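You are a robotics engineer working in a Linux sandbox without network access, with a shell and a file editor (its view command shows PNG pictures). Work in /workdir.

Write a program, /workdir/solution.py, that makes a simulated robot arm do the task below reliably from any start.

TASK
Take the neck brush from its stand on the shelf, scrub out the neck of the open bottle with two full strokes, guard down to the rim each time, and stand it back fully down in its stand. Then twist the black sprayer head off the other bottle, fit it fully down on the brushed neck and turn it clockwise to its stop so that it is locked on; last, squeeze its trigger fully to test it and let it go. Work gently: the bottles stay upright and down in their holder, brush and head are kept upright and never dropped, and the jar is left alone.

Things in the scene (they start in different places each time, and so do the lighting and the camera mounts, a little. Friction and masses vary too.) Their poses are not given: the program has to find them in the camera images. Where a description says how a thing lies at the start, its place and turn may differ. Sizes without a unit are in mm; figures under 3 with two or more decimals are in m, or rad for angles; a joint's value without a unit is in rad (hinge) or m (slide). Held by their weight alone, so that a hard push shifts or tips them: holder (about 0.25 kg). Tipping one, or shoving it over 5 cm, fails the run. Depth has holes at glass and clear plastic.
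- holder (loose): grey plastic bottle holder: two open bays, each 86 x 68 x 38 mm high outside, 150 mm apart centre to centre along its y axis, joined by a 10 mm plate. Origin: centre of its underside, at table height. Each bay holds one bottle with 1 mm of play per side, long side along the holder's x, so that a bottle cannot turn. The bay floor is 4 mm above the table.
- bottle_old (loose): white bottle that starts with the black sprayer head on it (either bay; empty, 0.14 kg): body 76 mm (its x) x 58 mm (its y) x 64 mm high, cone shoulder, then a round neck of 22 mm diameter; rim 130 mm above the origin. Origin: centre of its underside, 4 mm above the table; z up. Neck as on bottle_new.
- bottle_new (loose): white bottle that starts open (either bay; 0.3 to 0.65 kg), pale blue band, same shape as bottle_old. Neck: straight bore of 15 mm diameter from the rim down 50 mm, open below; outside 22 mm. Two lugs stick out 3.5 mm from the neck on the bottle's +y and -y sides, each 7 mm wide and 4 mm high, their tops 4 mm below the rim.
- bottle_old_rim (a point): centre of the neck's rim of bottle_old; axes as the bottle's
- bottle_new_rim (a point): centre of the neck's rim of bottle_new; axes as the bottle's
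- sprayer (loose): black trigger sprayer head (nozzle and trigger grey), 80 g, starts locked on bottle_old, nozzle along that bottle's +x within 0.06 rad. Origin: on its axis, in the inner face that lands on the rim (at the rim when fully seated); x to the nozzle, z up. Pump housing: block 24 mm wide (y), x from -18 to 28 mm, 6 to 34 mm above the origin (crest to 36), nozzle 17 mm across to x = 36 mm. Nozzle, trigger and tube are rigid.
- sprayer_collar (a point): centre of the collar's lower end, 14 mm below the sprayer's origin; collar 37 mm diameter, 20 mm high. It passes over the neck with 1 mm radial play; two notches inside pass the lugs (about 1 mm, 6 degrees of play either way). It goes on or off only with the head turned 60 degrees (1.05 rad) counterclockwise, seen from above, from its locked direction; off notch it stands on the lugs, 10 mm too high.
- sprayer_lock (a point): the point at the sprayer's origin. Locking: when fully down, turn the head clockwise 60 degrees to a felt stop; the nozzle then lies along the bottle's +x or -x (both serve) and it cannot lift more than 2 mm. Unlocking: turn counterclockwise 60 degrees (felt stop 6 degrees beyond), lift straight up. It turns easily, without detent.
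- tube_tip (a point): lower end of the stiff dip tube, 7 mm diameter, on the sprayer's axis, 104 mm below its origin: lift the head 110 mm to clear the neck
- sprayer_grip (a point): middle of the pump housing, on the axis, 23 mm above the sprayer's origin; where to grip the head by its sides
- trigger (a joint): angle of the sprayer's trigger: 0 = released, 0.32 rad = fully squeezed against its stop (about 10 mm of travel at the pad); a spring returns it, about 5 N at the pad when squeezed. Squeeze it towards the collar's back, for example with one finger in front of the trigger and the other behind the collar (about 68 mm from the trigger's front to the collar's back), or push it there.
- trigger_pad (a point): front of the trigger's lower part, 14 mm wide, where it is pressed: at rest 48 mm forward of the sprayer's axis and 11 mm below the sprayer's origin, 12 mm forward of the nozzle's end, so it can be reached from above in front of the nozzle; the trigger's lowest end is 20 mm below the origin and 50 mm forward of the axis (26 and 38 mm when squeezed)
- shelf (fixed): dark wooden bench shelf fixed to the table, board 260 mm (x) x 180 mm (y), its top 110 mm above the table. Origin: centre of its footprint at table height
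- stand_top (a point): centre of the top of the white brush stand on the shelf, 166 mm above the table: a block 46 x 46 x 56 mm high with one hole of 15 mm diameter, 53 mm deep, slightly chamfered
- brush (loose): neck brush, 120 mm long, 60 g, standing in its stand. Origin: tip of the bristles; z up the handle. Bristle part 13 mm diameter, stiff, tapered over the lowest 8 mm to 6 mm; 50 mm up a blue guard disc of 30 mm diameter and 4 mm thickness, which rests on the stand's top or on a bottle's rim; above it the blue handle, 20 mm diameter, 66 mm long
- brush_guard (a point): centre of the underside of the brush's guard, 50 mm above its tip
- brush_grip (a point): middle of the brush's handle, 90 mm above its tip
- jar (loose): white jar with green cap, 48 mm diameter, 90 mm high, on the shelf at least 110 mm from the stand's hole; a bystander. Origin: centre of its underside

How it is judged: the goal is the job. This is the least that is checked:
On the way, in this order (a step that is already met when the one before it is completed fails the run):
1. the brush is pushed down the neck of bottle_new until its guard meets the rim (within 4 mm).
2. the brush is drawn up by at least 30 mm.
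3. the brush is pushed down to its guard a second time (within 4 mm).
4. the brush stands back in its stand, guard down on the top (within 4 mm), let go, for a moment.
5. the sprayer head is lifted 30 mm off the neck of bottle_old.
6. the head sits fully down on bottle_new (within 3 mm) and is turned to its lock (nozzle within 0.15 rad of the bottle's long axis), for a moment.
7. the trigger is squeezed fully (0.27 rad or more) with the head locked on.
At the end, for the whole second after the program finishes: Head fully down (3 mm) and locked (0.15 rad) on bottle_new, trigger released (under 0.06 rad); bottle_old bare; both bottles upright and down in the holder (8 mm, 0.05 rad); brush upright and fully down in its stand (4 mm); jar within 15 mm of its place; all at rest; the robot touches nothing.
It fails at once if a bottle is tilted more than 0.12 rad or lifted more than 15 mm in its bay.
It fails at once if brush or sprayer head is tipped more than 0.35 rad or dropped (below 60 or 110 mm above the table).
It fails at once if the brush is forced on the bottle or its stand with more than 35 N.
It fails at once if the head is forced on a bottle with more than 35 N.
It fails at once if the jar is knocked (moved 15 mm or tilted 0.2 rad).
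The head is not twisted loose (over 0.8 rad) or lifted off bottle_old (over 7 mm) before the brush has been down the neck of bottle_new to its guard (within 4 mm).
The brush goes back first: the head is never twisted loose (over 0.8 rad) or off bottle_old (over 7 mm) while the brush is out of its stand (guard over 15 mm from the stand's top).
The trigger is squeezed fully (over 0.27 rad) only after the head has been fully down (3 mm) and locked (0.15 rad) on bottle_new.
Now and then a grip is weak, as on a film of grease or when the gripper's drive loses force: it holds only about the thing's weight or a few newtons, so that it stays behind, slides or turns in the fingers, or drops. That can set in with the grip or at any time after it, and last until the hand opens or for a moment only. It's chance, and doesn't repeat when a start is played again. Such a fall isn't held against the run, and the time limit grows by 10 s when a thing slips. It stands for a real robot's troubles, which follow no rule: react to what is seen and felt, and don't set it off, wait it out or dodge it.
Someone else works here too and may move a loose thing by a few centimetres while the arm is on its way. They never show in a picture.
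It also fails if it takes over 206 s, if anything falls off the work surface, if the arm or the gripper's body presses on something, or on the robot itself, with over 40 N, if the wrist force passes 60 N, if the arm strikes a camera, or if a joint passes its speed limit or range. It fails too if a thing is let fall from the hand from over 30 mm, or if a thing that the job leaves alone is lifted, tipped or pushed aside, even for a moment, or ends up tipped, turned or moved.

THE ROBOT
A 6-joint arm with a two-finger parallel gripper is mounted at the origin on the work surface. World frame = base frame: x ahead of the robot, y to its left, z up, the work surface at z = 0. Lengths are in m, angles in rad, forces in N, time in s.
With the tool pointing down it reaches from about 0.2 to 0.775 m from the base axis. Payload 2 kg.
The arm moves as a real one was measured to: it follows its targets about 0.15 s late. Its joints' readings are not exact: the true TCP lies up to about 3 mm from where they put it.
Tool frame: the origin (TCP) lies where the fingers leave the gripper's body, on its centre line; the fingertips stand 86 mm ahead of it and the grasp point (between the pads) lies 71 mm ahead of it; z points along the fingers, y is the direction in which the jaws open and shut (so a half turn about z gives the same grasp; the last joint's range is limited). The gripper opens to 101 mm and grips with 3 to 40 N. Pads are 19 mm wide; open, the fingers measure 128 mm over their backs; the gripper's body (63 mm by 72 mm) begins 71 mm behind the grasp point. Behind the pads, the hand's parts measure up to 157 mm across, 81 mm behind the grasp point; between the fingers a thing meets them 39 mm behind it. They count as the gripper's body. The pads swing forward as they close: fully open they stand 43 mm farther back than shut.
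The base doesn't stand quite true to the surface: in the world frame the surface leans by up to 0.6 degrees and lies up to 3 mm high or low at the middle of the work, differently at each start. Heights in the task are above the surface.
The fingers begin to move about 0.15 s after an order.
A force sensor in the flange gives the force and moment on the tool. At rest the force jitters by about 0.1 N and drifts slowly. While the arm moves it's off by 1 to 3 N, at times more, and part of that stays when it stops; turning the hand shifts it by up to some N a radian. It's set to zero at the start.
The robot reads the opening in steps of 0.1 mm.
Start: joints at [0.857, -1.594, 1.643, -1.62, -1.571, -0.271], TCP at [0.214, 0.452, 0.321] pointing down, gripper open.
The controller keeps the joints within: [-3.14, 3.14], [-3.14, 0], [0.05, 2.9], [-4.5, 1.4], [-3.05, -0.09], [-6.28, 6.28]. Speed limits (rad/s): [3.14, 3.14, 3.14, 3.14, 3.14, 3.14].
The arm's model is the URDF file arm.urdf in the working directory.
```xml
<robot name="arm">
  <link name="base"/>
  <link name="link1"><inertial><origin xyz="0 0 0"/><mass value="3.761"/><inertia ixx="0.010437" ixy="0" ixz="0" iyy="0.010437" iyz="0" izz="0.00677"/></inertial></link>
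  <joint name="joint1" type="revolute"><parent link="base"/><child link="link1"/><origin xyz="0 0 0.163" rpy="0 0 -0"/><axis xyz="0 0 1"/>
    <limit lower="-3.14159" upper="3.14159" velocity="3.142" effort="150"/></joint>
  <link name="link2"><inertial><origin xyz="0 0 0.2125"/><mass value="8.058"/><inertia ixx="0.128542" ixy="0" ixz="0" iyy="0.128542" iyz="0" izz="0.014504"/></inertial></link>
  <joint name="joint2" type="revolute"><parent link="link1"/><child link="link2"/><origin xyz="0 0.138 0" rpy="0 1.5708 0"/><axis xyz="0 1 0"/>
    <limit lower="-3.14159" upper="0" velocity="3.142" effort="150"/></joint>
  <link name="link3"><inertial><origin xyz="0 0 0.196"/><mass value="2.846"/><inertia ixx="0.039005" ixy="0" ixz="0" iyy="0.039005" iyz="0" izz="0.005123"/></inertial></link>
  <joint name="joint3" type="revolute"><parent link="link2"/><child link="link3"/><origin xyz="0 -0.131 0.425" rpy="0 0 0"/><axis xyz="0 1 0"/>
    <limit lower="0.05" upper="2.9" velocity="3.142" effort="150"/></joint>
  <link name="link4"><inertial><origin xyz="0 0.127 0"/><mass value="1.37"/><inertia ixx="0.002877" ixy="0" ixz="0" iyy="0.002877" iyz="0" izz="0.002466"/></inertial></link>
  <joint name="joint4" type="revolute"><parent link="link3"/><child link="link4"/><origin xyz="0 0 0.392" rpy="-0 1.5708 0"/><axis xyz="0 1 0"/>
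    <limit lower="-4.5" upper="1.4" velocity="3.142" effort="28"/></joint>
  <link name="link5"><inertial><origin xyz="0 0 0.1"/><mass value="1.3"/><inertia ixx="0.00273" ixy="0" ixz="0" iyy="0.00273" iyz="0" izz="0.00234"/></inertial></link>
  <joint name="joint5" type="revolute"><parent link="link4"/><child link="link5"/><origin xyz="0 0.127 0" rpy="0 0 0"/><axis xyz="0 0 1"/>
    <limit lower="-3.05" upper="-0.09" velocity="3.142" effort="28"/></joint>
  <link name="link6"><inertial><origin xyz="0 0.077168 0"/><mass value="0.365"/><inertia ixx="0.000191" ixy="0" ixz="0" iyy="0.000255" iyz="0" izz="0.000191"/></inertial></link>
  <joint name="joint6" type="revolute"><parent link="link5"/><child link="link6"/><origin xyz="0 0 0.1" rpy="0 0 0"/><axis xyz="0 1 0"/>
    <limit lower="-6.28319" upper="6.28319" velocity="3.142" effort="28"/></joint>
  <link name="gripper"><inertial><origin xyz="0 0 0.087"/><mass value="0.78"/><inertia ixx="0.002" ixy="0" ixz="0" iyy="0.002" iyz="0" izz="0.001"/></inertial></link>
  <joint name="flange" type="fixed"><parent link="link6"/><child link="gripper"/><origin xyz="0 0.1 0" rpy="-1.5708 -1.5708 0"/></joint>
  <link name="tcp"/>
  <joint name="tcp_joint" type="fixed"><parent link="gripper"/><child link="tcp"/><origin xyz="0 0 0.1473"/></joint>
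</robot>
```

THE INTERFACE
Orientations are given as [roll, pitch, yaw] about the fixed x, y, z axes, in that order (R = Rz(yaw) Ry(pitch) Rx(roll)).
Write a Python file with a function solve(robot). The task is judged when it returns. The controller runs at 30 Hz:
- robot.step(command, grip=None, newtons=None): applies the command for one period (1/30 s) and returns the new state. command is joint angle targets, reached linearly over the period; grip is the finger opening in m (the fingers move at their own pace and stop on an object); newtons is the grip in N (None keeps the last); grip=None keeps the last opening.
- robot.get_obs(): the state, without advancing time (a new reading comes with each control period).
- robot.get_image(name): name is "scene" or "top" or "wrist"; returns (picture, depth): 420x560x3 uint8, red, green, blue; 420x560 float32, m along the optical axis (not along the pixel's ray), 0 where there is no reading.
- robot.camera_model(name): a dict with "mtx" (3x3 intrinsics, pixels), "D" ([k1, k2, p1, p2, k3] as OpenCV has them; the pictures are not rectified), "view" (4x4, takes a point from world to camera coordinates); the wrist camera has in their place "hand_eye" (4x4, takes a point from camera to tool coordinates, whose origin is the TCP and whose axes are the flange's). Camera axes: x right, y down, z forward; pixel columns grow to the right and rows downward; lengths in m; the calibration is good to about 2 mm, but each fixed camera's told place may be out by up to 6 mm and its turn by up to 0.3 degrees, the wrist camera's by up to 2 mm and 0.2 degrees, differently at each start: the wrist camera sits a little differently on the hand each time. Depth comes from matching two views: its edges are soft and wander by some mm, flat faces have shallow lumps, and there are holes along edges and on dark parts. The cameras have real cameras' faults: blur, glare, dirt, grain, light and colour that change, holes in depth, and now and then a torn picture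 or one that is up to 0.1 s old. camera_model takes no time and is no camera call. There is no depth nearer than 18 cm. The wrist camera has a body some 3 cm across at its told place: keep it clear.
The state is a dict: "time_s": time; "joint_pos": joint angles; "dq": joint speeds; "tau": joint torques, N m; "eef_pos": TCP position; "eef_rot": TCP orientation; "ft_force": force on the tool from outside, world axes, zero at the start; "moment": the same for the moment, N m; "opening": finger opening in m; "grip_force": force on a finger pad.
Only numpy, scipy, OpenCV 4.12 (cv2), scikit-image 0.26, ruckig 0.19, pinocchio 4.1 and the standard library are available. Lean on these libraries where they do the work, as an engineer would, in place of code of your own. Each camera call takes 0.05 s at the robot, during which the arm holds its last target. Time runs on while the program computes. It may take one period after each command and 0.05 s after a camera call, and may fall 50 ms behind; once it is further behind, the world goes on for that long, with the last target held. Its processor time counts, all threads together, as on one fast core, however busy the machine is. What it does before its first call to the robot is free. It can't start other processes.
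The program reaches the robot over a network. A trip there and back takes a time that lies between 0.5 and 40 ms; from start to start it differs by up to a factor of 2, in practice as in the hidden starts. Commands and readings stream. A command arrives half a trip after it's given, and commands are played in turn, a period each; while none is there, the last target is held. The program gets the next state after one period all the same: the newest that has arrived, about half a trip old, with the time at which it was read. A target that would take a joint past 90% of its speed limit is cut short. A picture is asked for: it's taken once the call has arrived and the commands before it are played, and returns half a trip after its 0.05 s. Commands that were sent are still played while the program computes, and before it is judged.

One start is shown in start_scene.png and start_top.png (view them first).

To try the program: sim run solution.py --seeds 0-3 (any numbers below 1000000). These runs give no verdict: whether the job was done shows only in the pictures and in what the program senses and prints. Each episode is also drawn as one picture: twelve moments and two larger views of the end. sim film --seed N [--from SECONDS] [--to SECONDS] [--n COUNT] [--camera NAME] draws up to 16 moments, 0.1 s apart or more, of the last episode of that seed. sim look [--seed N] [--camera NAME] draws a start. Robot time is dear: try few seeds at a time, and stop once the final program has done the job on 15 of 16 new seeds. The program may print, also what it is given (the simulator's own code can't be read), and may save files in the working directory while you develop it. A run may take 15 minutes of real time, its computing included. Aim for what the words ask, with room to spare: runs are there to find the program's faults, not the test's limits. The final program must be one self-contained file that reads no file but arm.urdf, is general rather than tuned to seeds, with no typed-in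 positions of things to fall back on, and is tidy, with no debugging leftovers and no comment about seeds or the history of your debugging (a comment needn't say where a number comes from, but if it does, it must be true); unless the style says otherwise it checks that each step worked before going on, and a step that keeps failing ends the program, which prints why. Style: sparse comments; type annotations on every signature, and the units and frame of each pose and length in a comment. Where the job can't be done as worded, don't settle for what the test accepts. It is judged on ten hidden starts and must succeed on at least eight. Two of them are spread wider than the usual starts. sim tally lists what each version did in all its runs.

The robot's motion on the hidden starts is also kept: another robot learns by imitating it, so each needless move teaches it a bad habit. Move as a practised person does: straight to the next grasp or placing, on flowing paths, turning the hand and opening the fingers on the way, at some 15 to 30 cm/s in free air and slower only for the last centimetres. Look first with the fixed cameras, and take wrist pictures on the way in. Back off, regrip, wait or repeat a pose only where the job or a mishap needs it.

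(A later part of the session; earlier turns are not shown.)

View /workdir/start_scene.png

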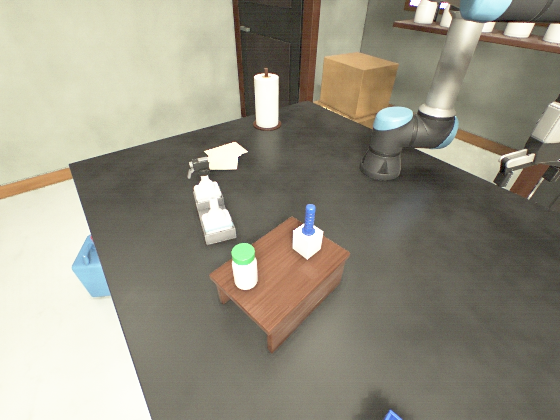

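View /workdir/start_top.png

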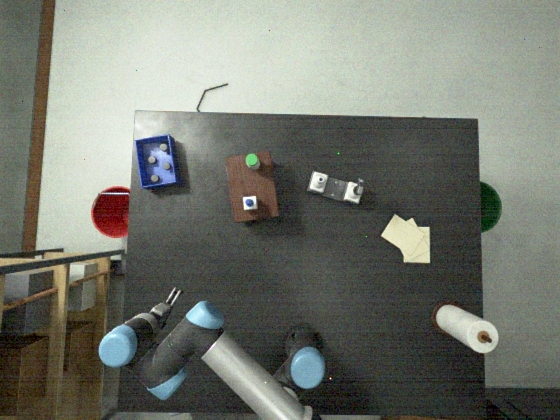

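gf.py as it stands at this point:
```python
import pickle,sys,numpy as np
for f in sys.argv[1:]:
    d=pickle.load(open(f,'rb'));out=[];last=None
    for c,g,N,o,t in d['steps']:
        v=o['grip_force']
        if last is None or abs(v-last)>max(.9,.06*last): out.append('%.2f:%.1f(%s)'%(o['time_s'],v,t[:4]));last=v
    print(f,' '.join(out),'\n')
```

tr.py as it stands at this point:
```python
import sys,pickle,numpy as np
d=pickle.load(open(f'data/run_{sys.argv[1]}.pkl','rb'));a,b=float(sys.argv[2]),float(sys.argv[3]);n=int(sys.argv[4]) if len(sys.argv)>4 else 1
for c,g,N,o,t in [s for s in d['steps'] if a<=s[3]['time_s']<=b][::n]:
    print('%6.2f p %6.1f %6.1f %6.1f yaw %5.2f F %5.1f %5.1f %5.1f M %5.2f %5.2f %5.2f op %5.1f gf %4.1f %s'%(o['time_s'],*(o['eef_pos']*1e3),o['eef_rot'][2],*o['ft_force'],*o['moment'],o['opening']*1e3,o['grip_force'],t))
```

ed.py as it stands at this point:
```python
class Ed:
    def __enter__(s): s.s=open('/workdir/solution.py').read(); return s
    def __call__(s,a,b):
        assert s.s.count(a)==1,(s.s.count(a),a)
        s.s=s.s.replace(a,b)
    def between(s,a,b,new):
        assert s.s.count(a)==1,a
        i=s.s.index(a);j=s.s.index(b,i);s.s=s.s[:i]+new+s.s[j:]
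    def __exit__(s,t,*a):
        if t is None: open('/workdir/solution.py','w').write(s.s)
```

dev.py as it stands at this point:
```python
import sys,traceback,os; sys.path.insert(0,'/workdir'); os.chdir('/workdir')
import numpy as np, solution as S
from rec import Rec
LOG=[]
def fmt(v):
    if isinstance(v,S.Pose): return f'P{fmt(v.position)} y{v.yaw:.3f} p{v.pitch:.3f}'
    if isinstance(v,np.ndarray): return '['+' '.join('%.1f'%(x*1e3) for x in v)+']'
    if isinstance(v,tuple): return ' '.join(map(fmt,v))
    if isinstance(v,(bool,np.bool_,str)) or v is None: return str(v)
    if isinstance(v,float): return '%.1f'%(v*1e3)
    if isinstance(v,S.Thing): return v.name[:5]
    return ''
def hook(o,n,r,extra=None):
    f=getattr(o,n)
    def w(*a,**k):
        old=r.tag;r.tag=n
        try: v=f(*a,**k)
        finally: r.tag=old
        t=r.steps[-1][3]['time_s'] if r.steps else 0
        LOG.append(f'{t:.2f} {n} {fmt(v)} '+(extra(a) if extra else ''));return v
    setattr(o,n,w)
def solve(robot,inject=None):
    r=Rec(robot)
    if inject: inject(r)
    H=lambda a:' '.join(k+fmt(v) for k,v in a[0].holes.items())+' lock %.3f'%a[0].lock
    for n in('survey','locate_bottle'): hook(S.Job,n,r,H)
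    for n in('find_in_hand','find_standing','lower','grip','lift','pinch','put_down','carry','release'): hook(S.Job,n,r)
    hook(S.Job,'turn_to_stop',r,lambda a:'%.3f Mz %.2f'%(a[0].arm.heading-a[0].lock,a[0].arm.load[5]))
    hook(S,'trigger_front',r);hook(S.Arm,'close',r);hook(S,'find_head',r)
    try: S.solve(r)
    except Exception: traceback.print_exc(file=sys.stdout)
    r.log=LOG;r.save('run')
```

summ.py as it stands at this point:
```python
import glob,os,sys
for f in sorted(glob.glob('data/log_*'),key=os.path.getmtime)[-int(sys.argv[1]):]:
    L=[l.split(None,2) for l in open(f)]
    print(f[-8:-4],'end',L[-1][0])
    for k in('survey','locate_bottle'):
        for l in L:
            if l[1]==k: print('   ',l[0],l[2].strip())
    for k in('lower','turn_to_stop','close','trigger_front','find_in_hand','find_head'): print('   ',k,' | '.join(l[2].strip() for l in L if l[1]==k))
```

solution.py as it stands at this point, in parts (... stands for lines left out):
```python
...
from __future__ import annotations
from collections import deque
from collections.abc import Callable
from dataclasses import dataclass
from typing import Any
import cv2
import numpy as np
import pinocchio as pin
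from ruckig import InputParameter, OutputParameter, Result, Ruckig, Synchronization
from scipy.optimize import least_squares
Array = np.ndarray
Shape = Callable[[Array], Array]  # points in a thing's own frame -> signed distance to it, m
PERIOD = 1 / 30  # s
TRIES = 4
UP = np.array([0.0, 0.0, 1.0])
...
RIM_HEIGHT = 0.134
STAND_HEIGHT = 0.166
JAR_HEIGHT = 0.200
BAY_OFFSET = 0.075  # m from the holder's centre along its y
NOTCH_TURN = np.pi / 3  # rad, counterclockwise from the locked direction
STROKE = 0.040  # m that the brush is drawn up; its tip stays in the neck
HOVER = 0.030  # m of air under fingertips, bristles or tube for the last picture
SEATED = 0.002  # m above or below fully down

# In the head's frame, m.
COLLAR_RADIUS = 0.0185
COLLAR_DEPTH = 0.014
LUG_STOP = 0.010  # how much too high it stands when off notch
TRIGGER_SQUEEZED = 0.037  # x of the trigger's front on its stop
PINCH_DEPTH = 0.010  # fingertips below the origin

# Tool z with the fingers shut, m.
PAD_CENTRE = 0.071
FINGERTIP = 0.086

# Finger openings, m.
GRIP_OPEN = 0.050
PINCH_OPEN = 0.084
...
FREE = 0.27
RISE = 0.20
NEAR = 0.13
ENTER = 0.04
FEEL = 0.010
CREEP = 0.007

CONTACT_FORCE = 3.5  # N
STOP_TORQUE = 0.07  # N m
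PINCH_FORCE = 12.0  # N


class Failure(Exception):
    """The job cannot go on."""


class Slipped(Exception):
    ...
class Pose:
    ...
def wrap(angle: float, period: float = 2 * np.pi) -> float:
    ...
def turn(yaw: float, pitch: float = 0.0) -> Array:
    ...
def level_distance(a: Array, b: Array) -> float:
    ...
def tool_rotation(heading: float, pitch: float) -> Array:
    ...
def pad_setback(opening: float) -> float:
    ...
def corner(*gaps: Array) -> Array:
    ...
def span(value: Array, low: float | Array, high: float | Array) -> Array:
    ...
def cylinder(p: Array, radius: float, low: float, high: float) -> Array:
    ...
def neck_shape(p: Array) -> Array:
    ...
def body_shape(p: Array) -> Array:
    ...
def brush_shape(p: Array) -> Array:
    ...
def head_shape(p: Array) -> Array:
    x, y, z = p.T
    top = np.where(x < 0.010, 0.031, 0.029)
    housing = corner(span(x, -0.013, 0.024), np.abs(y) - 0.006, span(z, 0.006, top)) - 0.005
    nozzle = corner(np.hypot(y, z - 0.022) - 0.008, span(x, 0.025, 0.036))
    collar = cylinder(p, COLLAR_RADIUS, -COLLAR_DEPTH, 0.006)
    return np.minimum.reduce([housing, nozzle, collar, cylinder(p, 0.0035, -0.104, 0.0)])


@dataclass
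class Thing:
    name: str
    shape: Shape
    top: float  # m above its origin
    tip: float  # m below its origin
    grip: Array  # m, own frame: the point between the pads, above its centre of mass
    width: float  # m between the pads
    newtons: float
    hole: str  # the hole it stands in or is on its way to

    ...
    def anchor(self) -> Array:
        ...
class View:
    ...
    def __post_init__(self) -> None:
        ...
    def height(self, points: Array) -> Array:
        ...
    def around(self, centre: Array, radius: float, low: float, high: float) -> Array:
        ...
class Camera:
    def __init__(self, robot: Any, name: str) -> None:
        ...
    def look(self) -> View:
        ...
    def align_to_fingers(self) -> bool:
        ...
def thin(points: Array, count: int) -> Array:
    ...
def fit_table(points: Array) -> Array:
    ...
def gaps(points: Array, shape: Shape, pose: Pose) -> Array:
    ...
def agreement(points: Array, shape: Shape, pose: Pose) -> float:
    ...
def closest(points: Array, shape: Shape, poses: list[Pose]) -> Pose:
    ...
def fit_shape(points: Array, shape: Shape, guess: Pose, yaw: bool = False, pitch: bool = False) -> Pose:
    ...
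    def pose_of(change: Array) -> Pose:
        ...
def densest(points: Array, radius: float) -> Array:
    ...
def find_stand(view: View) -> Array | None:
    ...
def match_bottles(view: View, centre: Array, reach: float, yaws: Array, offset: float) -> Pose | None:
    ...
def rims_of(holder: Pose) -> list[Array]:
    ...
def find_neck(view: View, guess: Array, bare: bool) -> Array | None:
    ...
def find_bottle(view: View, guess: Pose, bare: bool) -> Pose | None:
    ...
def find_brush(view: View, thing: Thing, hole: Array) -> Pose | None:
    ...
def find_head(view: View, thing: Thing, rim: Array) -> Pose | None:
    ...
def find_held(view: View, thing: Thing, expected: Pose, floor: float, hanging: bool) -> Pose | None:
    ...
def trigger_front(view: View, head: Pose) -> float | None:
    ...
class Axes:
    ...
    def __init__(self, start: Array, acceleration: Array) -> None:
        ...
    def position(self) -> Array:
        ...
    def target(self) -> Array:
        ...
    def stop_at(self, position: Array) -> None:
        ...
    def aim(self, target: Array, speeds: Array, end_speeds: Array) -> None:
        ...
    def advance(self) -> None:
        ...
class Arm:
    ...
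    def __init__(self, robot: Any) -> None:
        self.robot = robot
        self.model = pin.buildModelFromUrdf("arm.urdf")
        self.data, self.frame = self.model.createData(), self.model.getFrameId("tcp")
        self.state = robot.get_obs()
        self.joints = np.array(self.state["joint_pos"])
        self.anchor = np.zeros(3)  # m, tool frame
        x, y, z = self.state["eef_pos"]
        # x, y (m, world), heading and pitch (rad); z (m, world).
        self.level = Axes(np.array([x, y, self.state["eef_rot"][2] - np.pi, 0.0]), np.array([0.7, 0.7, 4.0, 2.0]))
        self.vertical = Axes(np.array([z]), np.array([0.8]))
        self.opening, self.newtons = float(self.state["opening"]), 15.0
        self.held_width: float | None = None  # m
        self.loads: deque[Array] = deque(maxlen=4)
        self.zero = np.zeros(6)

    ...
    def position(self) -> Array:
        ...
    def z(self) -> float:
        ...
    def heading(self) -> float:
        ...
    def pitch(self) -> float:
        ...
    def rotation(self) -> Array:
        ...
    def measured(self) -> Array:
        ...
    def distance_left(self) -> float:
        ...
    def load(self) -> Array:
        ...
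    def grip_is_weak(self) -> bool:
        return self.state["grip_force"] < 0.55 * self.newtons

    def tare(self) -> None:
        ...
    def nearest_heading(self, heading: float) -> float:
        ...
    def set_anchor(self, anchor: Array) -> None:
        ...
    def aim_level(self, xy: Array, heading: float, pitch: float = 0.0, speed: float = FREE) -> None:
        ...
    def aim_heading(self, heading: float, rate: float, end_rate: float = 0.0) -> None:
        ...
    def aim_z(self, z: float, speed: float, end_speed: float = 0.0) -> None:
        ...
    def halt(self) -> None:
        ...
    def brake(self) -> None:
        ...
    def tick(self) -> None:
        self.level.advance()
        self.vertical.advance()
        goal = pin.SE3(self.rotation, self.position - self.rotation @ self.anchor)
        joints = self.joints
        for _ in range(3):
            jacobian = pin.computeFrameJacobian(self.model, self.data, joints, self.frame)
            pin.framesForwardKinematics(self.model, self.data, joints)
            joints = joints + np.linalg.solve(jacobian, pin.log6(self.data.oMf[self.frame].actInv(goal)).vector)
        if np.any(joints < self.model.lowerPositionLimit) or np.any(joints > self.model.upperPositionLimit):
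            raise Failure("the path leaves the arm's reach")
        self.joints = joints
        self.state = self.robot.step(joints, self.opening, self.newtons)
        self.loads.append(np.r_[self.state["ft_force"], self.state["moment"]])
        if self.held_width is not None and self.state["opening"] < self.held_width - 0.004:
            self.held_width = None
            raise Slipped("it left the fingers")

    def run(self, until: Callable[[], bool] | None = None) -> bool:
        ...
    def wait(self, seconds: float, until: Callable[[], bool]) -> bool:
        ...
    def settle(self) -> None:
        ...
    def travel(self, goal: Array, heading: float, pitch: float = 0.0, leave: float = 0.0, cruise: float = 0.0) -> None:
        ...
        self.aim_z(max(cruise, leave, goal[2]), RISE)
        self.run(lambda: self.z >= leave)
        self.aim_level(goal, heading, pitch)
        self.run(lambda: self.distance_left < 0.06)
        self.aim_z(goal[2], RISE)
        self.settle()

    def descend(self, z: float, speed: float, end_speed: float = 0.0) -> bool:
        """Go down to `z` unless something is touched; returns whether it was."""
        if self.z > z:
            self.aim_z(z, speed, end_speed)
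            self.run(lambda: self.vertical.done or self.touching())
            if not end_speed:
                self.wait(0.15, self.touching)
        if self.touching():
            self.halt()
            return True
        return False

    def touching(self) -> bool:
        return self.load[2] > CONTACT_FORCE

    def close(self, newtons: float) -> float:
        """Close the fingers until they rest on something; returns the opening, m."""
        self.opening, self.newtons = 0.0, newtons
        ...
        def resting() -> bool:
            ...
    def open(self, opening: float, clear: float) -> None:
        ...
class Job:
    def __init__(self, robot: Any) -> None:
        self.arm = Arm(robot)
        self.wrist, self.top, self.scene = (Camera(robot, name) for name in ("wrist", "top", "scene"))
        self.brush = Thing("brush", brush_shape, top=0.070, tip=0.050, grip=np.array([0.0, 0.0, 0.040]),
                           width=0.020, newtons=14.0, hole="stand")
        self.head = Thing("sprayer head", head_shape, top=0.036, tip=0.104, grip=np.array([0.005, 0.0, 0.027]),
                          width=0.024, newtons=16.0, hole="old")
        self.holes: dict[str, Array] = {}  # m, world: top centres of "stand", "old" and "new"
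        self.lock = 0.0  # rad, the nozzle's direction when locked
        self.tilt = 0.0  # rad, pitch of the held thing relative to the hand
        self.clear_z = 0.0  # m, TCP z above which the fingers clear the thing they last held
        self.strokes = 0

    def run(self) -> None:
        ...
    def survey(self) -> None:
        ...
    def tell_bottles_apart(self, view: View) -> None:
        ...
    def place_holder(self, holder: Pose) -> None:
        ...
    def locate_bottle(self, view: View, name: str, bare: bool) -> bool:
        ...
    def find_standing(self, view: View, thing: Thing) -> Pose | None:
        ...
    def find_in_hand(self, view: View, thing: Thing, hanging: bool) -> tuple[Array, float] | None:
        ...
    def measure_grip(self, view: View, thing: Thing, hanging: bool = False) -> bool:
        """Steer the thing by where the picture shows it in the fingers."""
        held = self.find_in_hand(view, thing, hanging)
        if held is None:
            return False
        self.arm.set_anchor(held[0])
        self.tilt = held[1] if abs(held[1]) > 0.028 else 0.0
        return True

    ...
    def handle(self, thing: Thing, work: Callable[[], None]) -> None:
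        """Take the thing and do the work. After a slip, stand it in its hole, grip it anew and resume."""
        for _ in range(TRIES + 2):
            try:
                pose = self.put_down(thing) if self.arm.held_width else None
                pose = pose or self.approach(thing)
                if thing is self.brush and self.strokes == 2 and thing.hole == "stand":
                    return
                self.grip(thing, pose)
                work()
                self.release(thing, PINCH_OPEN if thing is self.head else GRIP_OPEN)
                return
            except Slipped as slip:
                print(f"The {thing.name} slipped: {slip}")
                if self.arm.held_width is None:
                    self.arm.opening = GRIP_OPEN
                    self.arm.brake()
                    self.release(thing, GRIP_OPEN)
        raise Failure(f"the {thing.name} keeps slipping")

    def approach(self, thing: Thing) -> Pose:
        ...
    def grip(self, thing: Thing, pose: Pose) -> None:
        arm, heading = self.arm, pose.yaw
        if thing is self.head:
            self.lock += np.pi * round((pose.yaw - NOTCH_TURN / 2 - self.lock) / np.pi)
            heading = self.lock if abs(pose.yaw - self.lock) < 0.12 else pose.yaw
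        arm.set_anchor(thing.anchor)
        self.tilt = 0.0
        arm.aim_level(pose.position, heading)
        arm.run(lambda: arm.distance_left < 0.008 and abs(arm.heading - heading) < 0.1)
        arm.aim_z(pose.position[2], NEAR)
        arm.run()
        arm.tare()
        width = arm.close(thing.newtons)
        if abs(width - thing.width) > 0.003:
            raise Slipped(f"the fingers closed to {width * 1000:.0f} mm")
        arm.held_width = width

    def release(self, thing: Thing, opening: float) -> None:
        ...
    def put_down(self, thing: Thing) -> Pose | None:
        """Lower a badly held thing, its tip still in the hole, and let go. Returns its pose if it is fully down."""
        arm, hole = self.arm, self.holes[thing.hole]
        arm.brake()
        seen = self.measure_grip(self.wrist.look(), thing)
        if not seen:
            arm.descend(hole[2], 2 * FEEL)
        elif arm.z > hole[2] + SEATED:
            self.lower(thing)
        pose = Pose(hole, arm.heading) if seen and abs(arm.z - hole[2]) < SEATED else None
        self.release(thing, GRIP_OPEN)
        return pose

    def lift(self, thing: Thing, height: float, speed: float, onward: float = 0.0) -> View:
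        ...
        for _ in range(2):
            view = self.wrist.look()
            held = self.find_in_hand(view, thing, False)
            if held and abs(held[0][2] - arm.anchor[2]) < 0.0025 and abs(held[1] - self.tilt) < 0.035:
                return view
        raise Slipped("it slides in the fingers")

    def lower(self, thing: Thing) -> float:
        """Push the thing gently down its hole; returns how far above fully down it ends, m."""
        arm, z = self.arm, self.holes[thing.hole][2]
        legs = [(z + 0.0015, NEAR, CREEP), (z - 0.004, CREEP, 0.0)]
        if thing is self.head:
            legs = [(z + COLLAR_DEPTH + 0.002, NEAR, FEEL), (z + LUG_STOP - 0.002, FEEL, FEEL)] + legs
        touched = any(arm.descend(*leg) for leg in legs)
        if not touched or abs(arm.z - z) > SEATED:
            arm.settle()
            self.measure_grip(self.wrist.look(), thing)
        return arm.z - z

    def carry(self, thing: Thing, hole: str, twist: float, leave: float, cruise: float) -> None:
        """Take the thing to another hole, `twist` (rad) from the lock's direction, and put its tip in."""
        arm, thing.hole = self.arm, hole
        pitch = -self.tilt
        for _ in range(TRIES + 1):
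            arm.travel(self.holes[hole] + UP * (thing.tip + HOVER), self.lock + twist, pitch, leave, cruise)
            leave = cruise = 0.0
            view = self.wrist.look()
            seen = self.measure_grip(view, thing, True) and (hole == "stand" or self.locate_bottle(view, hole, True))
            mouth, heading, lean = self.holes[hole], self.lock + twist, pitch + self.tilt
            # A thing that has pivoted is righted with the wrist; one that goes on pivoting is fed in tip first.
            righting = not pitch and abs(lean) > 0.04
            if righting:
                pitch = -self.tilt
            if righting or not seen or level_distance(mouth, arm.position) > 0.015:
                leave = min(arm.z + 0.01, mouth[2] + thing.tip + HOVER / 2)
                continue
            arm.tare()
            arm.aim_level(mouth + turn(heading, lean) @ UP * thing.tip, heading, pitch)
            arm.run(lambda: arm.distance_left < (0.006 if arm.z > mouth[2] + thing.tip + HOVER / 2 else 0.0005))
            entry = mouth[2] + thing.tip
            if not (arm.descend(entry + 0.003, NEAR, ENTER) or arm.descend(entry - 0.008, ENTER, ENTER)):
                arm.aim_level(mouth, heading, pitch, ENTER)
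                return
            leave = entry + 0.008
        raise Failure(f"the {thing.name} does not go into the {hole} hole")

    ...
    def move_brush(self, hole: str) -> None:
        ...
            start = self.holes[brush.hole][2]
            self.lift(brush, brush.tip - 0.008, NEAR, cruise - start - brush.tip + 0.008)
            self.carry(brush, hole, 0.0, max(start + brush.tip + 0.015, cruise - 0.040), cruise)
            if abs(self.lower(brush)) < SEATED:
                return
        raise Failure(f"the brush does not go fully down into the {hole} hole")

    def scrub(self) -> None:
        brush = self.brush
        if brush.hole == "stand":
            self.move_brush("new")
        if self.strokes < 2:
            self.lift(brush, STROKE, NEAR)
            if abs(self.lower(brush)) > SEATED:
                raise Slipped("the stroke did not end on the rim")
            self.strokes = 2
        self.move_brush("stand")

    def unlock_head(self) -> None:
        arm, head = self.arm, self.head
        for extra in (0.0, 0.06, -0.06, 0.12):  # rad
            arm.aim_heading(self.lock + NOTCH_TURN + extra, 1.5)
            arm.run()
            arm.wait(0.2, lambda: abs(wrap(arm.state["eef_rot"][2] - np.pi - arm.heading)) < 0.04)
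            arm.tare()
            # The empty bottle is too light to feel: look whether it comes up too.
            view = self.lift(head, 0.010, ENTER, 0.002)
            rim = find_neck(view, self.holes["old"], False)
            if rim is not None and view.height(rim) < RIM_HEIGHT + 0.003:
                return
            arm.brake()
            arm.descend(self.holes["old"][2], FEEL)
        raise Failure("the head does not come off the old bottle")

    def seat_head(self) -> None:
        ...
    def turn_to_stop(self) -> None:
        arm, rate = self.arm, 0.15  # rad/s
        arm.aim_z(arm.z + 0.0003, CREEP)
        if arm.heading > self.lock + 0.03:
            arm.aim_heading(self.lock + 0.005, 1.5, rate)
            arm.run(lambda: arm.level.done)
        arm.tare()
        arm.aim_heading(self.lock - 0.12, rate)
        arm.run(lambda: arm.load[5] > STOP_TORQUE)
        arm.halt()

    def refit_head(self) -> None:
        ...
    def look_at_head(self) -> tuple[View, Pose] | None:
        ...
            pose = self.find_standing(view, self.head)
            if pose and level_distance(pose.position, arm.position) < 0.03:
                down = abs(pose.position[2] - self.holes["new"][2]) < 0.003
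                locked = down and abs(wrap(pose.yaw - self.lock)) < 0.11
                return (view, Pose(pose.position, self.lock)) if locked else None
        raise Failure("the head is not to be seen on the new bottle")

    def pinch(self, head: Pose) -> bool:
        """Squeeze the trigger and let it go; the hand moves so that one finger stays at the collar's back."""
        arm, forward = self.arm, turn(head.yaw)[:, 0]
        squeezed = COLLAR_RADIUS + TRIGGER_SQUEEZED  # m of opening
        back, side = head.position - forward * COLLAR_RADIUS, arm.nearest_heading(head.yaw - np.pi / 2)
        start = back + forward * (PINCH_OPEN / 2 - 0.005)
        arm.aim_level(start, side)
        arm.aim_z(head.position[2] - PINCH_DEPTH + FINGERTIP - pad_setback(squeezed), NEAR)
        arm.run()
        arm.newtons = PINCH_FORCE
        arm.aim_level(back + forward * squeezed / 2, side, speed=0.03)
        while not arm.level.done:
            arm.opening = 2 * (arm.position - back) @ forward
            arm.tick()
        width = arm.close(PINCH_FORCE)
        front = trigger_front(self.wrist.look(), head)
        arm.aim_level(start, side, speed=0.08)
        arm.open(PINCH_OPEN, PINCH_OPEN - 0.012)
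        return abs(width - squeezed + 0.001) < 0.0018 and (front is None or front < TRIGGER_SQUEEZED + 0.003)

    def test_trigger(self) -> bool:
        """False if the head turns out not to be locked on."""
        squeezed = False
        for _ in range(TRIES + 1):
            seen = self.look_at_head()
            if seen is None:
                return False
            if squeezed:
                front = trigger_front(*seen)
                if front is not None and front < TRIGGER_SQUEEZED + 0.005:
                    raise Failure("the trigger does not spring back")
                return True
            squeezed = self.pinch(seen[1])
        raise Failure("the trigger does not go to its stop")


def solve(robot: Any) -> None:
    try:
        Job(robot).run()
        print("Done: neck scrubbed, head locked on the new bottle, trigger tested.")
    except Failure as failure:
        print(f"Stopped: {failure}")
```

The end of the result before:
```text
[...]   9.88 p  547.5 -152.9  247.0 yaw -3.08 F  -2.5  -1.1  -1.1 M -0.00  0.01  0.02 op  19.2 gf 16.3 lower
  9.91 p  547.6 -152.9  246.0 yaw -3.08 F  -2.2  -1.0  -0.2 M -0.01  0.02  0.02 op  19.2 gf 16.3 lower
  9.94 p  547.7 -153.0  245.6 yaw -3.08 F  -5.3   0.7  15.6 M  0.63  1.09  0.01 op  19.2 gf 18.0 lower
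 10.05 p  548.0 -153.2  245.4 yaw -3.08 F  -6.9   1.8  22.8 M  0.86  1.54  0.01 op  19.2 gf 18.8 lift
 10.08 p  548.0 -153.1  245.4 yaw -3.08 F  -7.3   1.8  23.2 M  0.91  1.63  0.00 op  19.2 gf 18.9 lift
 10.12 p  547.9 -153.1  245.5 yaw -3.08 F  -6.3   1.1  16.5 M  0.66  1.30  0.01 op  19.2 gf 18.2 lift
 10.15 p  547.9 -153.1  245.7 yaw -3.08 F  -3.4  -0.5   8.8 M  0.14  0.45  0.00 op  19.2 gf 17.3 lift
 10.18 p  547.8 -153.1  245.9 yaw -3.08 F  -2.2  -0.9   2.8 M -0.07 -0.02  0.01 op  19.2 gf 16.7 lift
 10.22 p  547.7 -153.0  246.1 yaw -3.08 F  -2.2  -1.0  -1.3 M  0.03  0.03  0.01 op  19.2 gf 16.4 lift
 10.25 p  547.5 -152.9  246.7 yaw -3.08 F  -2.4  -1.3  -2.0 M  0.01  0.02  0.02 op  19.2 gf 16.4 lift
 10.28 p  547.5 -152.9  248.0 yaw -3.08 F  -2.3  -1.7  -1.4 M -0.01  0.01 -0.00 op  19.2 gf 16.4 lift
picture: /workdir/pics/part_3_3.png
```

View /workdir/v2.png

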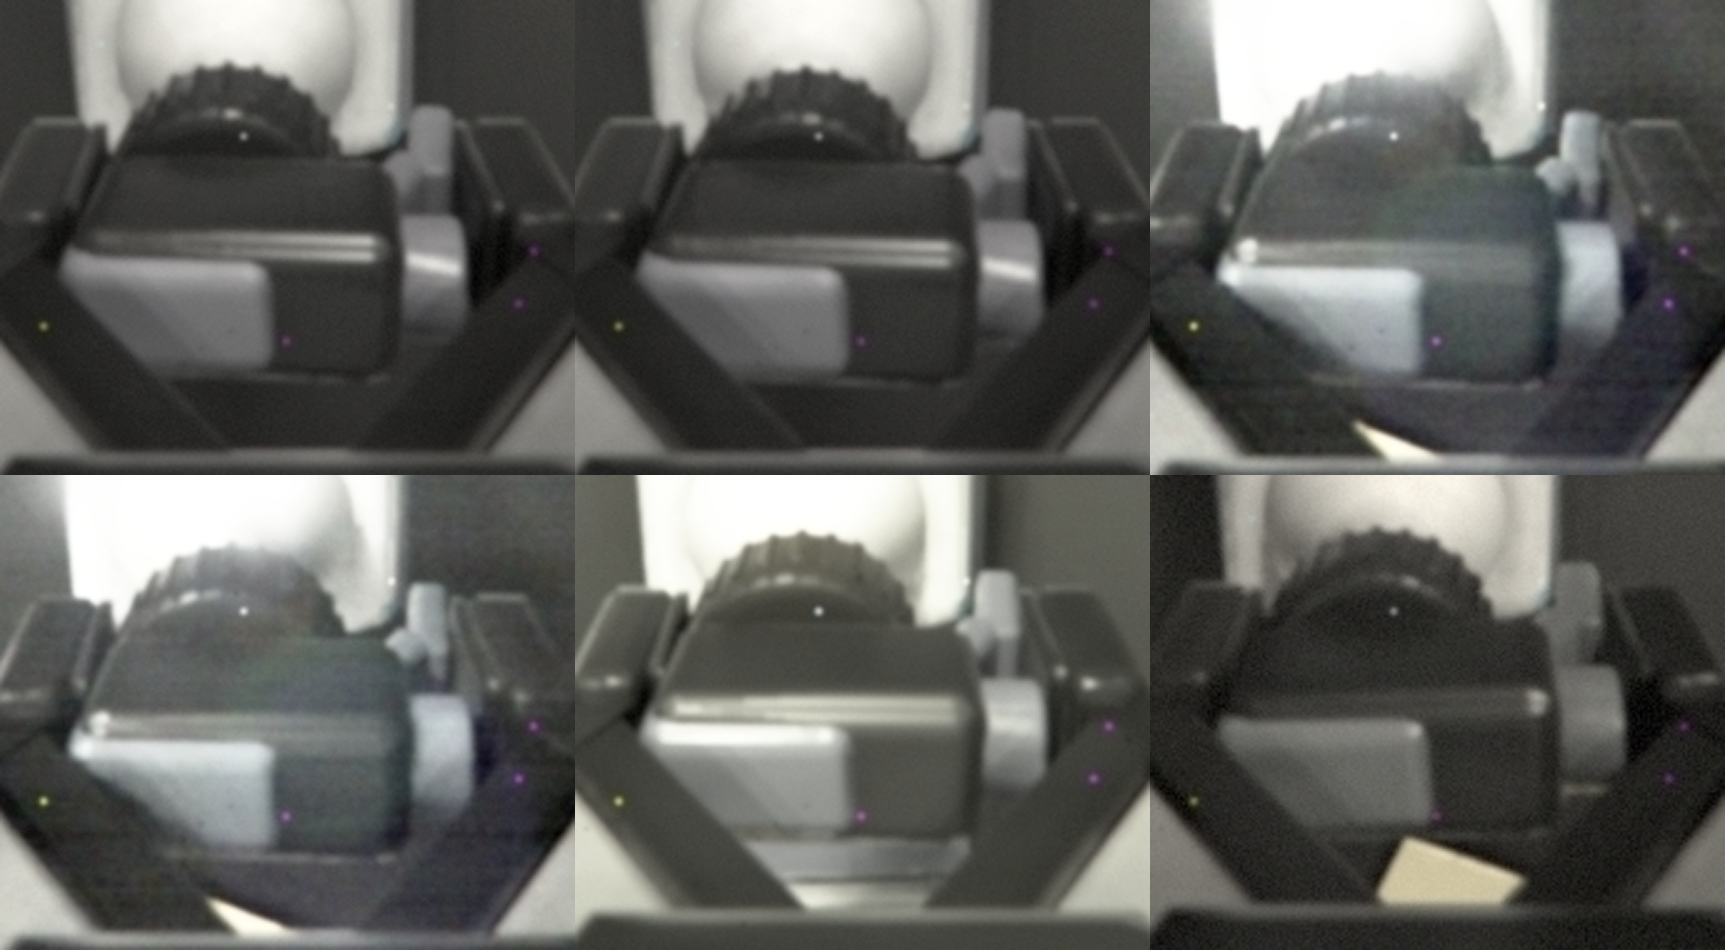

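```bash
cd /workdir; cat > gf.py <<'E'
import pickle,sys,numpy as np
for f in sys.argv[1:]:
    d=pickle.load(open(f,'rb'));seg=[];print(f)
    for s in d['steps']+[None]:
        if s and s[1]==0 and 15<s[3]['opening']*1e3<28 and (seg or s[3]['grip_force']>1): seg.append(s)
        elif seg:
            g=np.array([x[3]['grip_force'] for x in seg]);t=np.array([x[3]['time_s'] for x in seg]);b=g[:4].max();low=g<.87*b;low[:2]=0
            print('   t0 %.2f dur %.1f N %.0f base %.1f min %.1f max %.1f'%(t[0],t[-1]-t[0],seg[0][2],b,g[2:].min() if len(g)>2 else 0,g.max()), ('LOW +%.2f..+%.2f %s '%(t[low][0]-t[0],t[low][-1]-t[0],seg[low.argmax()][4])+' '.join('%.1f'%v for v in g[low.argmax()-1:][:10])) if low.any() else '');seg=[]
E
python3 gf.py data/run_*.pkl; python3 tr.py 6908 23.5 26.5 3
```

```text
data/run_0269.pkl
   t0 3.41 dur 12.2 N 14 base 13.0 min 12.9 max 13.8 
   t0 20.78 dur 8.9 N 16 base 13.9 min 13.8 max 14.7 
data/run_2195.pkl
   t0 3.67 dur 0.4 N 14 base 14.2 min 2.4 max 14.2 LOW +0.20..+0.40 lift 13.6 5.4 2.9 2.5 2.4 2.4 2.4 2.4
   t0 5.05 dur 10.3 N 14 base 13.6 min 12.9 max 14.0 
   t0 19.60 dur 1.3 N 16 base 14.2 min 3.3 max 14.2 LOW +0.23..+1.27  13.0 5.2 3.8 3.4 3.3 3.3 3.3 3.3 3.3 3.3
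   t0 21.68 dur 7.7 N 16 base 17.2 min 16.4 max 17.9 
data/run_2500.pkl
   t0 3.62 dur 0.4 N 14 base 13.2 min 2.4 max 13.2 LOW +0.20..+0.40 lift 12.5 6.2 3.3 2.6 2.4 2.4 2.4 2.4
   t0 4.99 dur 11.8 N 14 base 13.7 min 5.0 max 18.9 LOW +4.18..+4.25 carry 12.9 7.1 5.4 5.0 16.3 16.3 16.3 16.3 16.3 16.3
   t0 20.62 dur 9.1 N 16 base 15.2 min 14.4 max 15.4 
data/run_3911.pkl
   t0 3.52 dur 11.8 N 14 base 14.0 min 13.3 max 14.5 
   t0 19.16 dur 9.0 N 16 base 14.6 min 13.9 max 15.0 
data/run_4940.pkl
   t0 3.67 dur 11.5 N 14 base 13.1 min 12.9 max 14.0 
   t0 19.02 dur 8.9 N 16 base 16.5 min 16.2 max 17.6 
data/run_5411.pkl
   t0 3.47 dur 0.4 N 14 base 13.4 min 5.1 max 13.4 LOW +0.20..+0.40 lift 12.6 7.7 6.0 5.3 5.2 5.1 5.1 5.1
   t0 4.84 dur 12.0 N 14 base 13.8 min 13.0 max 14.4 
   t0 20.88 dur 9.1 N 16 base 15.0 min 14.6 max 18.3 
data/run_6908.pkl
   t0 3.88 dur 10.9 N 14 base 13.8 min 13.1 max 14.2 
   t0 19.19 dur 9.5 N 16 base 14.6 min 12.0 max 18.6 LOW +0.33..+9.47  12.7 12.6 12.6 12.6 12.6 12.6 12.6 12.6 12.6 12.6
data/run_7268.pkl
   t0 3.40 dur 10.5 N 14 base 12.2 min 12.1 max 13.3 
   t0 18.24 dur 8.7 N 16 base 16.1 min 15.8 max 16.8 
 23.52 p  519.1  -13.6  347.5 yaw -1.91 F  -4.4   0.7  -0.2 M  0.02 -0.04  0.06 op  23.5 gf 12.0 carry
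 23.62 p  519.2  -13.5  340.9 yaw -1.91 F  -5.0   0.6  -1.1 M -0.01 -0.03  0.06 op  23.5 gf 12.0 carry
 23.73 p  519.2  -13.4  336.1 yaw -1.91 F  -5.2   1.3  -0.6 M  0.00 -0.04  0.07 op  23.5 gf 12.0 carry
 23.82 p  519.3  -13.4  332.0 yaw -1.91 F  -5.6   0.8  -1.2 M -0.01 -0.05  0.08 op  23.5 gf 12.0 lower
 23.93 p  519.2  -13.5  327.9 yaw -1.91 F  -5.2   1.6  -0.7 M  0.00 -0.03  0.07 op  23.5 gf 12.0 lower
 24.02 p  519.0  -14.3  322.6 yaw -1.91 F  -4.9   1.2   0.1 M  0.04 -0.06  0.06 op  23.5 gf 12.0 lower
 24.12 p  518.5  -16.0  313.5 yaw -1.91 F  -6.4   1.0  -1.2 M -0.02 -0.04  0.07 op  23.5 gf 12.0 lower
 24.23 p  518.2  -16.8  301.7 yaw -1.91 F  -5.3   0.9  -1.9 M -0.01 -0.02  0.04 op  23.5 gf 12.0 lower
 24.32 p  518.1  -17.0  289.0 yaw -1.91 F  -4.9   1.3  -0.5 M -0.00 -0.05  0.07 op  23.5 gf 12.0 lower
 24.43 p  518.1  -17.1  276.1 yaw -1.91 F  -4.7   0.9  -1.0 M -0.00 -0.05  0.08 op  23.5 gf 12.0 lower
 24.52 p  518.0  -17.1  263.4 yaw -1.91 F  -4.9   0.9  -2.0 M  0.01 -0.05  0.03 op  23.5 gf 12.0 lower
 24.62 p  517.9  -17.1  253.7 yaw -1.91 F  -5.9   1.5  -1.9 M -0.01 -0.05  0.05 op  23.5 gf 12.0 lower
 24.73 p  517.9  -17.0  248.8 yaw -1.91 F  -5.0   1.3  -0.8 M  0.02 -0.05  0.07 op  23.5 gf 12.0 lower
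 24.82 p  517.9  -17.0  246.8 yaw -1.91 F  -5.5   1.3  -1.4 M  0.01 -0.04  0.07 op  23.5 gf 12.0 lower
 24.93 p  517.9  -17.1  245.5 yaw -1.91 F  -6.0   1.0  -1.1 M -0.01 -0.05  0.09 op  23.5 gf 12.0 lower
 25.02 p  517.9  -17.0  244.5 yaw -1.91 F  -5.9   1.2  -0.8 M  0.01 -0.04  0.08 op  23.5 gf 12.0 lower
 25.12 p  517.9  -17.1  243.5 yaw -1.91 F  -5.8   1.3  -0.6 M  0.01 -0.04  0.07 op  23.5 gf 12.0 lower
 25.23 p  517.9  -17.1  242.5 yaw -1.91 F  -5.7   1.1  -1.0 M  0.00 -0.05  0.07 op  23.5 gf 12.0 lower
 25.32 p  517.9  -17.1  241.5 yaw -1.91 F  -5.8   1.3  -0.8 M  0.01 -0.03  0.07 op  23.5 gf 12.0 lower
 25.43 p  517.9  -17.1  240.4 yaw -1.91 F  -5.7   0.9  -0.4 M  0.01 -0.04  0.07 op  23.5 gf 12.0 lower
 25.52 p  517.9  -17.1  239.5 yaw -1.91 F  -4.9   0.7  -0.7 M  0.01 -0.04  0.06 op  23.5 gf 12.0 lower
 25.62 p  518.0  -17.1  237.9 yaw -1.91 F  -5.2   0.6  -0.1 M  0.01 -0.05  0.08 op  23.5 gf 12.0 lower
 25.73 p  517.9  -17.0  235.3 yaw -1.91 F  -4.6   0.5  -0.7 M  0.00 -0.03  0.06 op  23.5 gf 12.0 lower
 25.82 p  517.9  -17.1  233.2 yaw -1.91 F  -5.7   1.2  -1.2 M -0.01 -0.05  0.08 op  23.5 gf 12.0 lower
 25.93 p  517.9  -17.1  232.1 yaw -1.91 F  -5.3   0.7  -1.1 M -0.01 -0.05  0.07 op  23.5 gf 12.0 lower
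 26.02 p  518.0  -17.1  231.4 yaw -1.91 F  -5.9   0.8   1.3 M -0.04  0.10  0.07 op  23.5 gf 12.4 lower
 26.12 p  518.0  -17.1  230.7 yaw -1.91 F  -5.6   0.9   1.1 M -0.02  0.11  0.09 op  23.5 gf 12.7 lower
 26.23 p  518.0  -17.1  230.0 yaw -1.91 F  -5.7   0.9   1.3 M -0.01  0.10  0.05 op  23.5 gf 13.0 lower
 26.32 p  518.0  -17.1  229.3 yaw -1.91 F  -5.8   1.4   1.3 M  0.02  0.08  0.05 op  23.5 gf 13.3 lower
 26.43 p  518.0  -17.1  228.6 yaw -1.91 F  -5.5   1.0   1.2 M  0.03  0.06  0.07 op  23.7 gf 12.8 lower
```

```bash
cd /workdir; python3 - <<'E'
from ed import Ed
with Ed() as R:
    R('PINCH_DEPTH = 0.010  # fingertips below the origin',"PINCH_DEPTH = 0.0055  # fingertips below the origin; deeper, the fingers' links meet the housing")
    R('PINCH_FORCE = 12.0','PINCH_FORCE = 14.0')
    R('''        self.held_width: float | None = None  # m
''','''        self.held_width: float | None = None  # m
        self.pad_force = 0.0  # N, when the held thing's place in the fingers was last known
        self.pads_changed = False
''')
    R('''        return self.state["grip_force"] < 0.55 * self.newtons
''','''        return self.state["grip_force"] < max(0.6 * self.newtons, min(self.pad_force, self.newtons) - 1.6)

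    def note_pad_force(self) -> None:
        self.pad_force, self.pads_changed = self.state["grip_force"], False
''')
    R('''        if self.held_width is not None and self.state["opening"] < self.held_width - 0.004:
            self.held_width = None
            raise Slipped("it left the fingers")
''','''        if self.held_width is not None:
            self.pads_changed |= abs(self.state["grip_force"] - self.pad_force) > 2.5
            if self.state["opening"] < self.held_width - 0.004:
                self.held_width = None
                raise Slipped("it left the fingers")
''')
    R.between('    def descend(','    def touching(','''    def descend(self, z: float, speed: float, end_speed: float = 0.0) -> bool:
        """Go down to `z`, but halt on a touch or a change in the grip; returns whether something is touched."""
        if self.z > z:
            self.aim_z(z, speed, end_speed)
            self.run(lambda: self.vertical.done or self.touching() or self.pads_changed)
            if not end_speed:
                self.wait(0.15, lambda: self.touching() or self.pads_changed)
        if self.touching() or self.pads_changed:
            self.halt()
        return self.touching()

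''')
    R('newtons=14.0, hole','newtons=12.0, hole')
    R('newtons=16.0, hole','newtons=15.0, hole')
    R('''        held = self.find_in_hand(view, thing, hanging)
        if held is None:''','''        self.arm.note_pad_force()
        held = self.find_in_hand(view, thing, hanging)
        if held is None:''')
    R('''                    self.arm.opening = GRIP_OPEN
                    self.arm.brake()
''','''                    self.arm.opening = GRIP_OPEN
                    self.arm.brake()
                    thing.hole = min((thing.home, "new"), key=lambda name: level_distance(self.holes[name], self.arm.position))
''')
    R('''    hole: str  # the hole it stands in or is on its way to
''','''    home: str  # the hole it starts in
    hole: str  # the hole it stands in or is on its way to
''')
    R('hole="stand")','home="stand", hole="stand")')
    R('hole="old")','home="old", hole="old")')
    R('''        arm.held_width = width
''','''        arm.held_width = width
        arm.note_pad_force()
''')
    R('''            arm.descend(hole[2], 2 * FEEL)''','''            self.sink(thing, hole[2], 2 * FEEL)''')
    R('''    def lower(self''','''    def sink(self, thing: Thing, z: float, speed: float, end_speed: float = 0.0) -> bool:
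        """Lower the held thing to `z` or until it touches (True), looking at it anew whenever its grip changes."""
        arm = self.arm
        for _ in range(3 * TRIES):
            touched = arm.descend(z, speed, end_speed)
            if touched or not arm.pads_changed:
                return touched
            arm.settle()
            self.measure_grip(self.wrist.look(), thing)
        raise Failure(f"the grip on the {thing.name} keeps changing")

    def lower(self''')
    R('any(arm.descend(*leg) for leg in legs)','any(self.sink(thing, *leg) for leg in legs)')
    R('''            if not (arm.descend(entry + 0.003, NEAR, ENTER) or arm.descend(entry - 0.008, ENTER, ENTER)):
''','''            if not (self.sink(thing, entry + 0.003, NEAR, ENTER) or self.sink(thing, entry - 0.008, ENTER, ENTER)):
''')
    R('''            arm.descend(self.holes["old"][2], FEEL)''','''            self.sink(head, self.holes["old"][2], FEEL)''')
    R.between('    def scrub(','    def unlock_head(','''    def scrub(self) -> None:
        brush = self.brush
        if brush.hole == "stand":
            self.move_brush("new")
        for _ in range(TRIES):
            if self.scrubbed:
                return self.move_brush("stand")
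            view = self.lift(brush, STROKE, NEAR)
            rim = find_neck(view, self.holes["new"], False)
            if rim is None or level_distance(rim, self.arm.position) > 0.006:
                self.move_brush("new")
            else:
                self.scrubbed = abs(self.lower(brush)) < SEATED
        raise Failure("the second stroke does not end on the rim")

''')
    R('self.strokes = 0','self.scrubbed = False')
    R('self.strokes == 2 and','self.scrubbed and')
    R('''        if arm.heading > self.lock + 0.03:
            arm.aim_heading(self.lock + 0.005, 1.5, rate)''','''        if arm.heading > self.lock + 0.02:
            arm.aim_heading(self.lock - 0.015, 1.5, rate)''')
    R('self.lock - 0.12, rate','self.lock - 0.15, rate')
    R('''    def pinch(self, head: Pose) -> bool:''','''    def pinch(self, head: Pose, depth: float) -> bool:''')
    R('''        start = back + forward * (PINCH_OPEN / 2 - 0.005)
        arm.aim_level(start, side)
        arm.aim_z(head.position[2] - PINCH_DEPTH +''','''        arm.aim_level(back + forward * (PINCH_OPEN / 2 - 0.005), side)
        arm.run(lambda: arm.distance_left < 0.008)
        arm.aim_z(head.position[2] - depth +''')
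    R('''        arm.aim_level(start, side, speed=0.08)
''','')
    R.between('    def test_trigger(','def solve(','''    def test_trigger(self) -> bool:
        """False if the head turns out not to be locked on."""
        seen = self.look_at_head()
        for deeper in (0.0, -0.002, 0.002, 0.0):  # m
            if seen is None:
                return False
            squeezed = self.pinch(seen[1], PINCH_DEPTH + deeper)
            seen = self.look_at_head()
            if squeezed and seen:
                front = trigger_front(*seen)
                if front is not None and front < TRIGGER_SQUEEZED + 0.005:
                    raise Failure("the trigger does not spring back")
                return True
        raise Failure("the trigger does not go to its stop")


''')
E
cat > summ.py <<'E'
import glob,os,sys,pickle,numpy as np
for f in sorted(glob.glob('data/log_*'),key=os.path.getmtime)[-int(sys.argv[1]):]:
    L=[l.split(None,2) for l in open(f)]
    d=pickle.load(open(f.replace('log_','run_').replace('txt','pkl'),'rb'));S=d['steps']
    P=np.array([np.r_[s[3]['ft_force'],s[3]['moment']] for s in S if s[4] in('pinch','close') and s[3]['opening']>.05 and s[3]['time_s']>25] or [np.zeros(6)])
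    import re
    g=lambda s:np.array([[float(x) for x in m.split()] for m in re.findall(r'\[([^\]]*)\]',s)])
    H=[g(l[2]) for l in L if l[1] in('survey','locate_bottle')]
    print(f[-8:-4],'end',L[-1][0],'stand',H[-1][0],'new',H[-1][2],L[0][2].split()[-1],'moves',[int(np.linalg.norm((b-a)[2,:2])) for a,b in zip(H,H[1:])],'pinch dFz %.1f'%(P[:,2].max()-P[0,2]),'| '+' | '.join(k[:7]+' '+','.join(l[2].strip().replace('None ','') for l in L if l[1]==k) for k in('lower','turn_to_stop','close','trigger_front')),'| tilt',[l[2].split()[-1] for l in L if l[1]=='find_in_hand' and l[2].split()[-1]!='0.0'], 'miss',sum(l[1]=='locate_bottle' and 'False' in l[2] or l[1]=='find_standing' and 'None' in l[2] for l in L))
E
sim run dev.py --seeds 3-3 | grep -v drawn; sim run dev.py --seeds 10-16 | grep -v drawn; python3 summ.py 8
```

```text
seed 3: ran (43.43 s, 0.36 s of it while the program computed)
  peaks (forces smoothed over 0.04 s; joint_speed as a share of its limit): {'wrist_N': 10.7, 'joint_speed': 0.61}
  printed:
    Stopped: the trigger does not go to its stop
    saved 2500
1 run
seed 10: ran (35.73 s, 0.19 s of it while the program computed)
  peaks (forces smoothed over 0.04 s; joint_speed as a share of its limit): {'wrist_N': 8.65, 'joint_speed': 0.61}
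  printed:
    Done: neck scrubbed, head locked on the new bottle, trigger tested.
    saved 9124
seed 11: ran (41.95 s, 0.17 s of it while the program computed)
  peaks (forces smoothed over 0.04 s; joint_speed as a share of its limit): {'wrist_N': 8.15, 'joint_speed': 0.63}
  printed:
    Stopped: the trigger does not go to its stop
    saved 2376
seed 12: ran (44.95 s, 0.2 s of it while the program computed)
  peaks (forces smoothed over 0.04 s; joint_speed as a share of its limit): {'wrist_N': 8.86, 'joint_speed': 0.57}
  printed:
    The sprayer head slipped: the grip is weak
    Stopped: the trigger does not go to its stop
    saved 3302
seed 13: ran (35.72 s, 0.28 s of it while the program computed)
  peaks (forces smoothed over 0.04 s; joint_speed as a share of its limit): {'wrist_N': 8.83, 'joint_speed': 0.61}
  printed:
    Done: neck scrubbed, head locked on the new bottle, trigger tested.
    saved 0934
seed 14: ran (44.34 s, 0.38 s of it while the program computed)
  peaks (forces smoothed over 0.04 s; joint_speed as a share of its limit): {'wrist_N': 9.8, 'joint_speed': 0.57}
  printed:
    Stopped: the trigger does not go to its stop
    saved 8945
seed 15: ran (39.02 s, 0.16 s of it while the program computed)
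  peaks (forces smoothed over 0.04 s; joint_speed as a share of its limit): {'wrist_N': 9.18, 'joint_speed': 0.49}
  printed:
    Done: neck scrubbed, head locked on the new bottle, trigger tested.
    saved 6194
seed 16: ran (33.05 s, 0.12 s of it while the program computed)
  peaks (forces smoothed over 0.04 s; joint_speed as a share of its limit): {'wrist_N': 10.14, 'joint_speed': 0.62}
  printed:
    Done: neck scrubbed, head locked on the new bottle, trigger tested.
    saved 0942
7 run
2500 end 41.93 stand [440.5 291.6 165.1] new [ 547.9 -152.7  133.6] 0.000 moves [6, 2, 2, 1, 0, 0, 0, 0] pinch dFz 6.1 | lower -0.5,-0.5,-0.2,-0.7 | turn_to -0.096 Mz 0.08 | close 19.5,23.5,57.7,57.7,56.8,58.3 | trigger 39.1,39.9,37.8,39.8 | tilt ['-9.9', '-14.3', '-0.1'] miss 0
0934 end 34.21 stand [524.2 332.4 168.9] new [ 558.2 -245.1  136.1] -0.131 moves [5, 2, 2, 1, 1] pinch dFz 6.7 | lower -0.0,-0.1,-0.0,-0.4 | turn_to -0.086 Mz 0.07 | close 19.5,23.5,56.0 | trigger 37.9,46.0 | tilt ['15.8', '7.3', '12.5'] miss 0
9124 end 34.26 stand [499.2 361.1 169.1] new [521.  -89.6 135.8] -0.262 moves [3, 0, 0, 0, 0] pinch dFz 5.6 | lower -0.4,-0.4,0.1,-0.8 | turn_to -0.121 Mz 0.08 | close 19.4,23.8,55.1 | trigger 36.6,45.3 | tilt ['12.8', '15.1', '5.9'] miss 0
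2376 end 40.46 stand [479.7 228.  162.7] new [630.4 -40.4 132.8] -0.262 moves [9, 1, 0, 1, 0, 0, 0, 0] pinch dFz 5.8 | lower -0.6,-0.5,-0.2,-0.9 | turn_to -0.072 Mz 0.08 | close 19.5,23.5,56.3,58.0,56.3,56.9 | trigger 37.5,39.4,37.1,37.8 | tilt ['1.1', '4.5', '4.1'] miss 0
3302 end 43.47 stand [535.2 386.5 168.1] new [622.7 -64.7 139.4] -0.262 moves [7, 2, 3, 2, 0, 0, 0, 0] pinch dFz 7.2 | lower -0.5,-0.4,-0.1,-1.0 | turn_to -0.066 Mz 0.08 | close 19.4,23.5,23.4,57.2,56.9,57.1,56.9 | trigger 38.8,38.9,37.8,37.2 | tilt ['-0.4', '0.4', '-2.1'] miss 0
6194 end 37.58 stand [599.8 181.5 166.2] new [527.4 -73.8 132.8] -0.262 moves [3, 1, 1, 1, 0, 0, 0] pinch dFz 6.4 | lower -0.4,-0.4,-0.0,-0.0 | turn_to -0.077 Mz 0.09 | close 19.5,23.4,56.6,56.6,56.2 | trigger 38.2,38.8,37.0,45.2 | tilt ['-2.2', '2.4', '1.9'] miss 0
0942 end 31.59 stand [508.7 235.8 169.3] new [568.2   1.7 138.4] -0.131 moves [7, 2, 2, 1, 1] pinch dFz 5.7 | lower 0.8,0.7,-0.1,-0.7 | turn_to -0.091 Mz 0.08 | close 19.5,23.7,56.0 | trigger 38.0,46.1 | tilt ['7.4', '16.3', '10.0'] miss 0
8945 end 42.80 stand [429.4 340.4 164.9] new [ 646.7 -150.6  136.3] 0.262 moves [2, 0, 0, 0, 0, 0, 0, 0] pinch dFz 7.6 | lower -0.2,-0.2,-0.1,-0.4 | turn_to -0.091 Mz 0.08 | close 19.5,23.7,56.6,57.2,56.8,57.7 | trigger 37.1,38.4,36.8,38.1 | tilt ['-3.1', '1.0', '-12.7'] miss 0
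```

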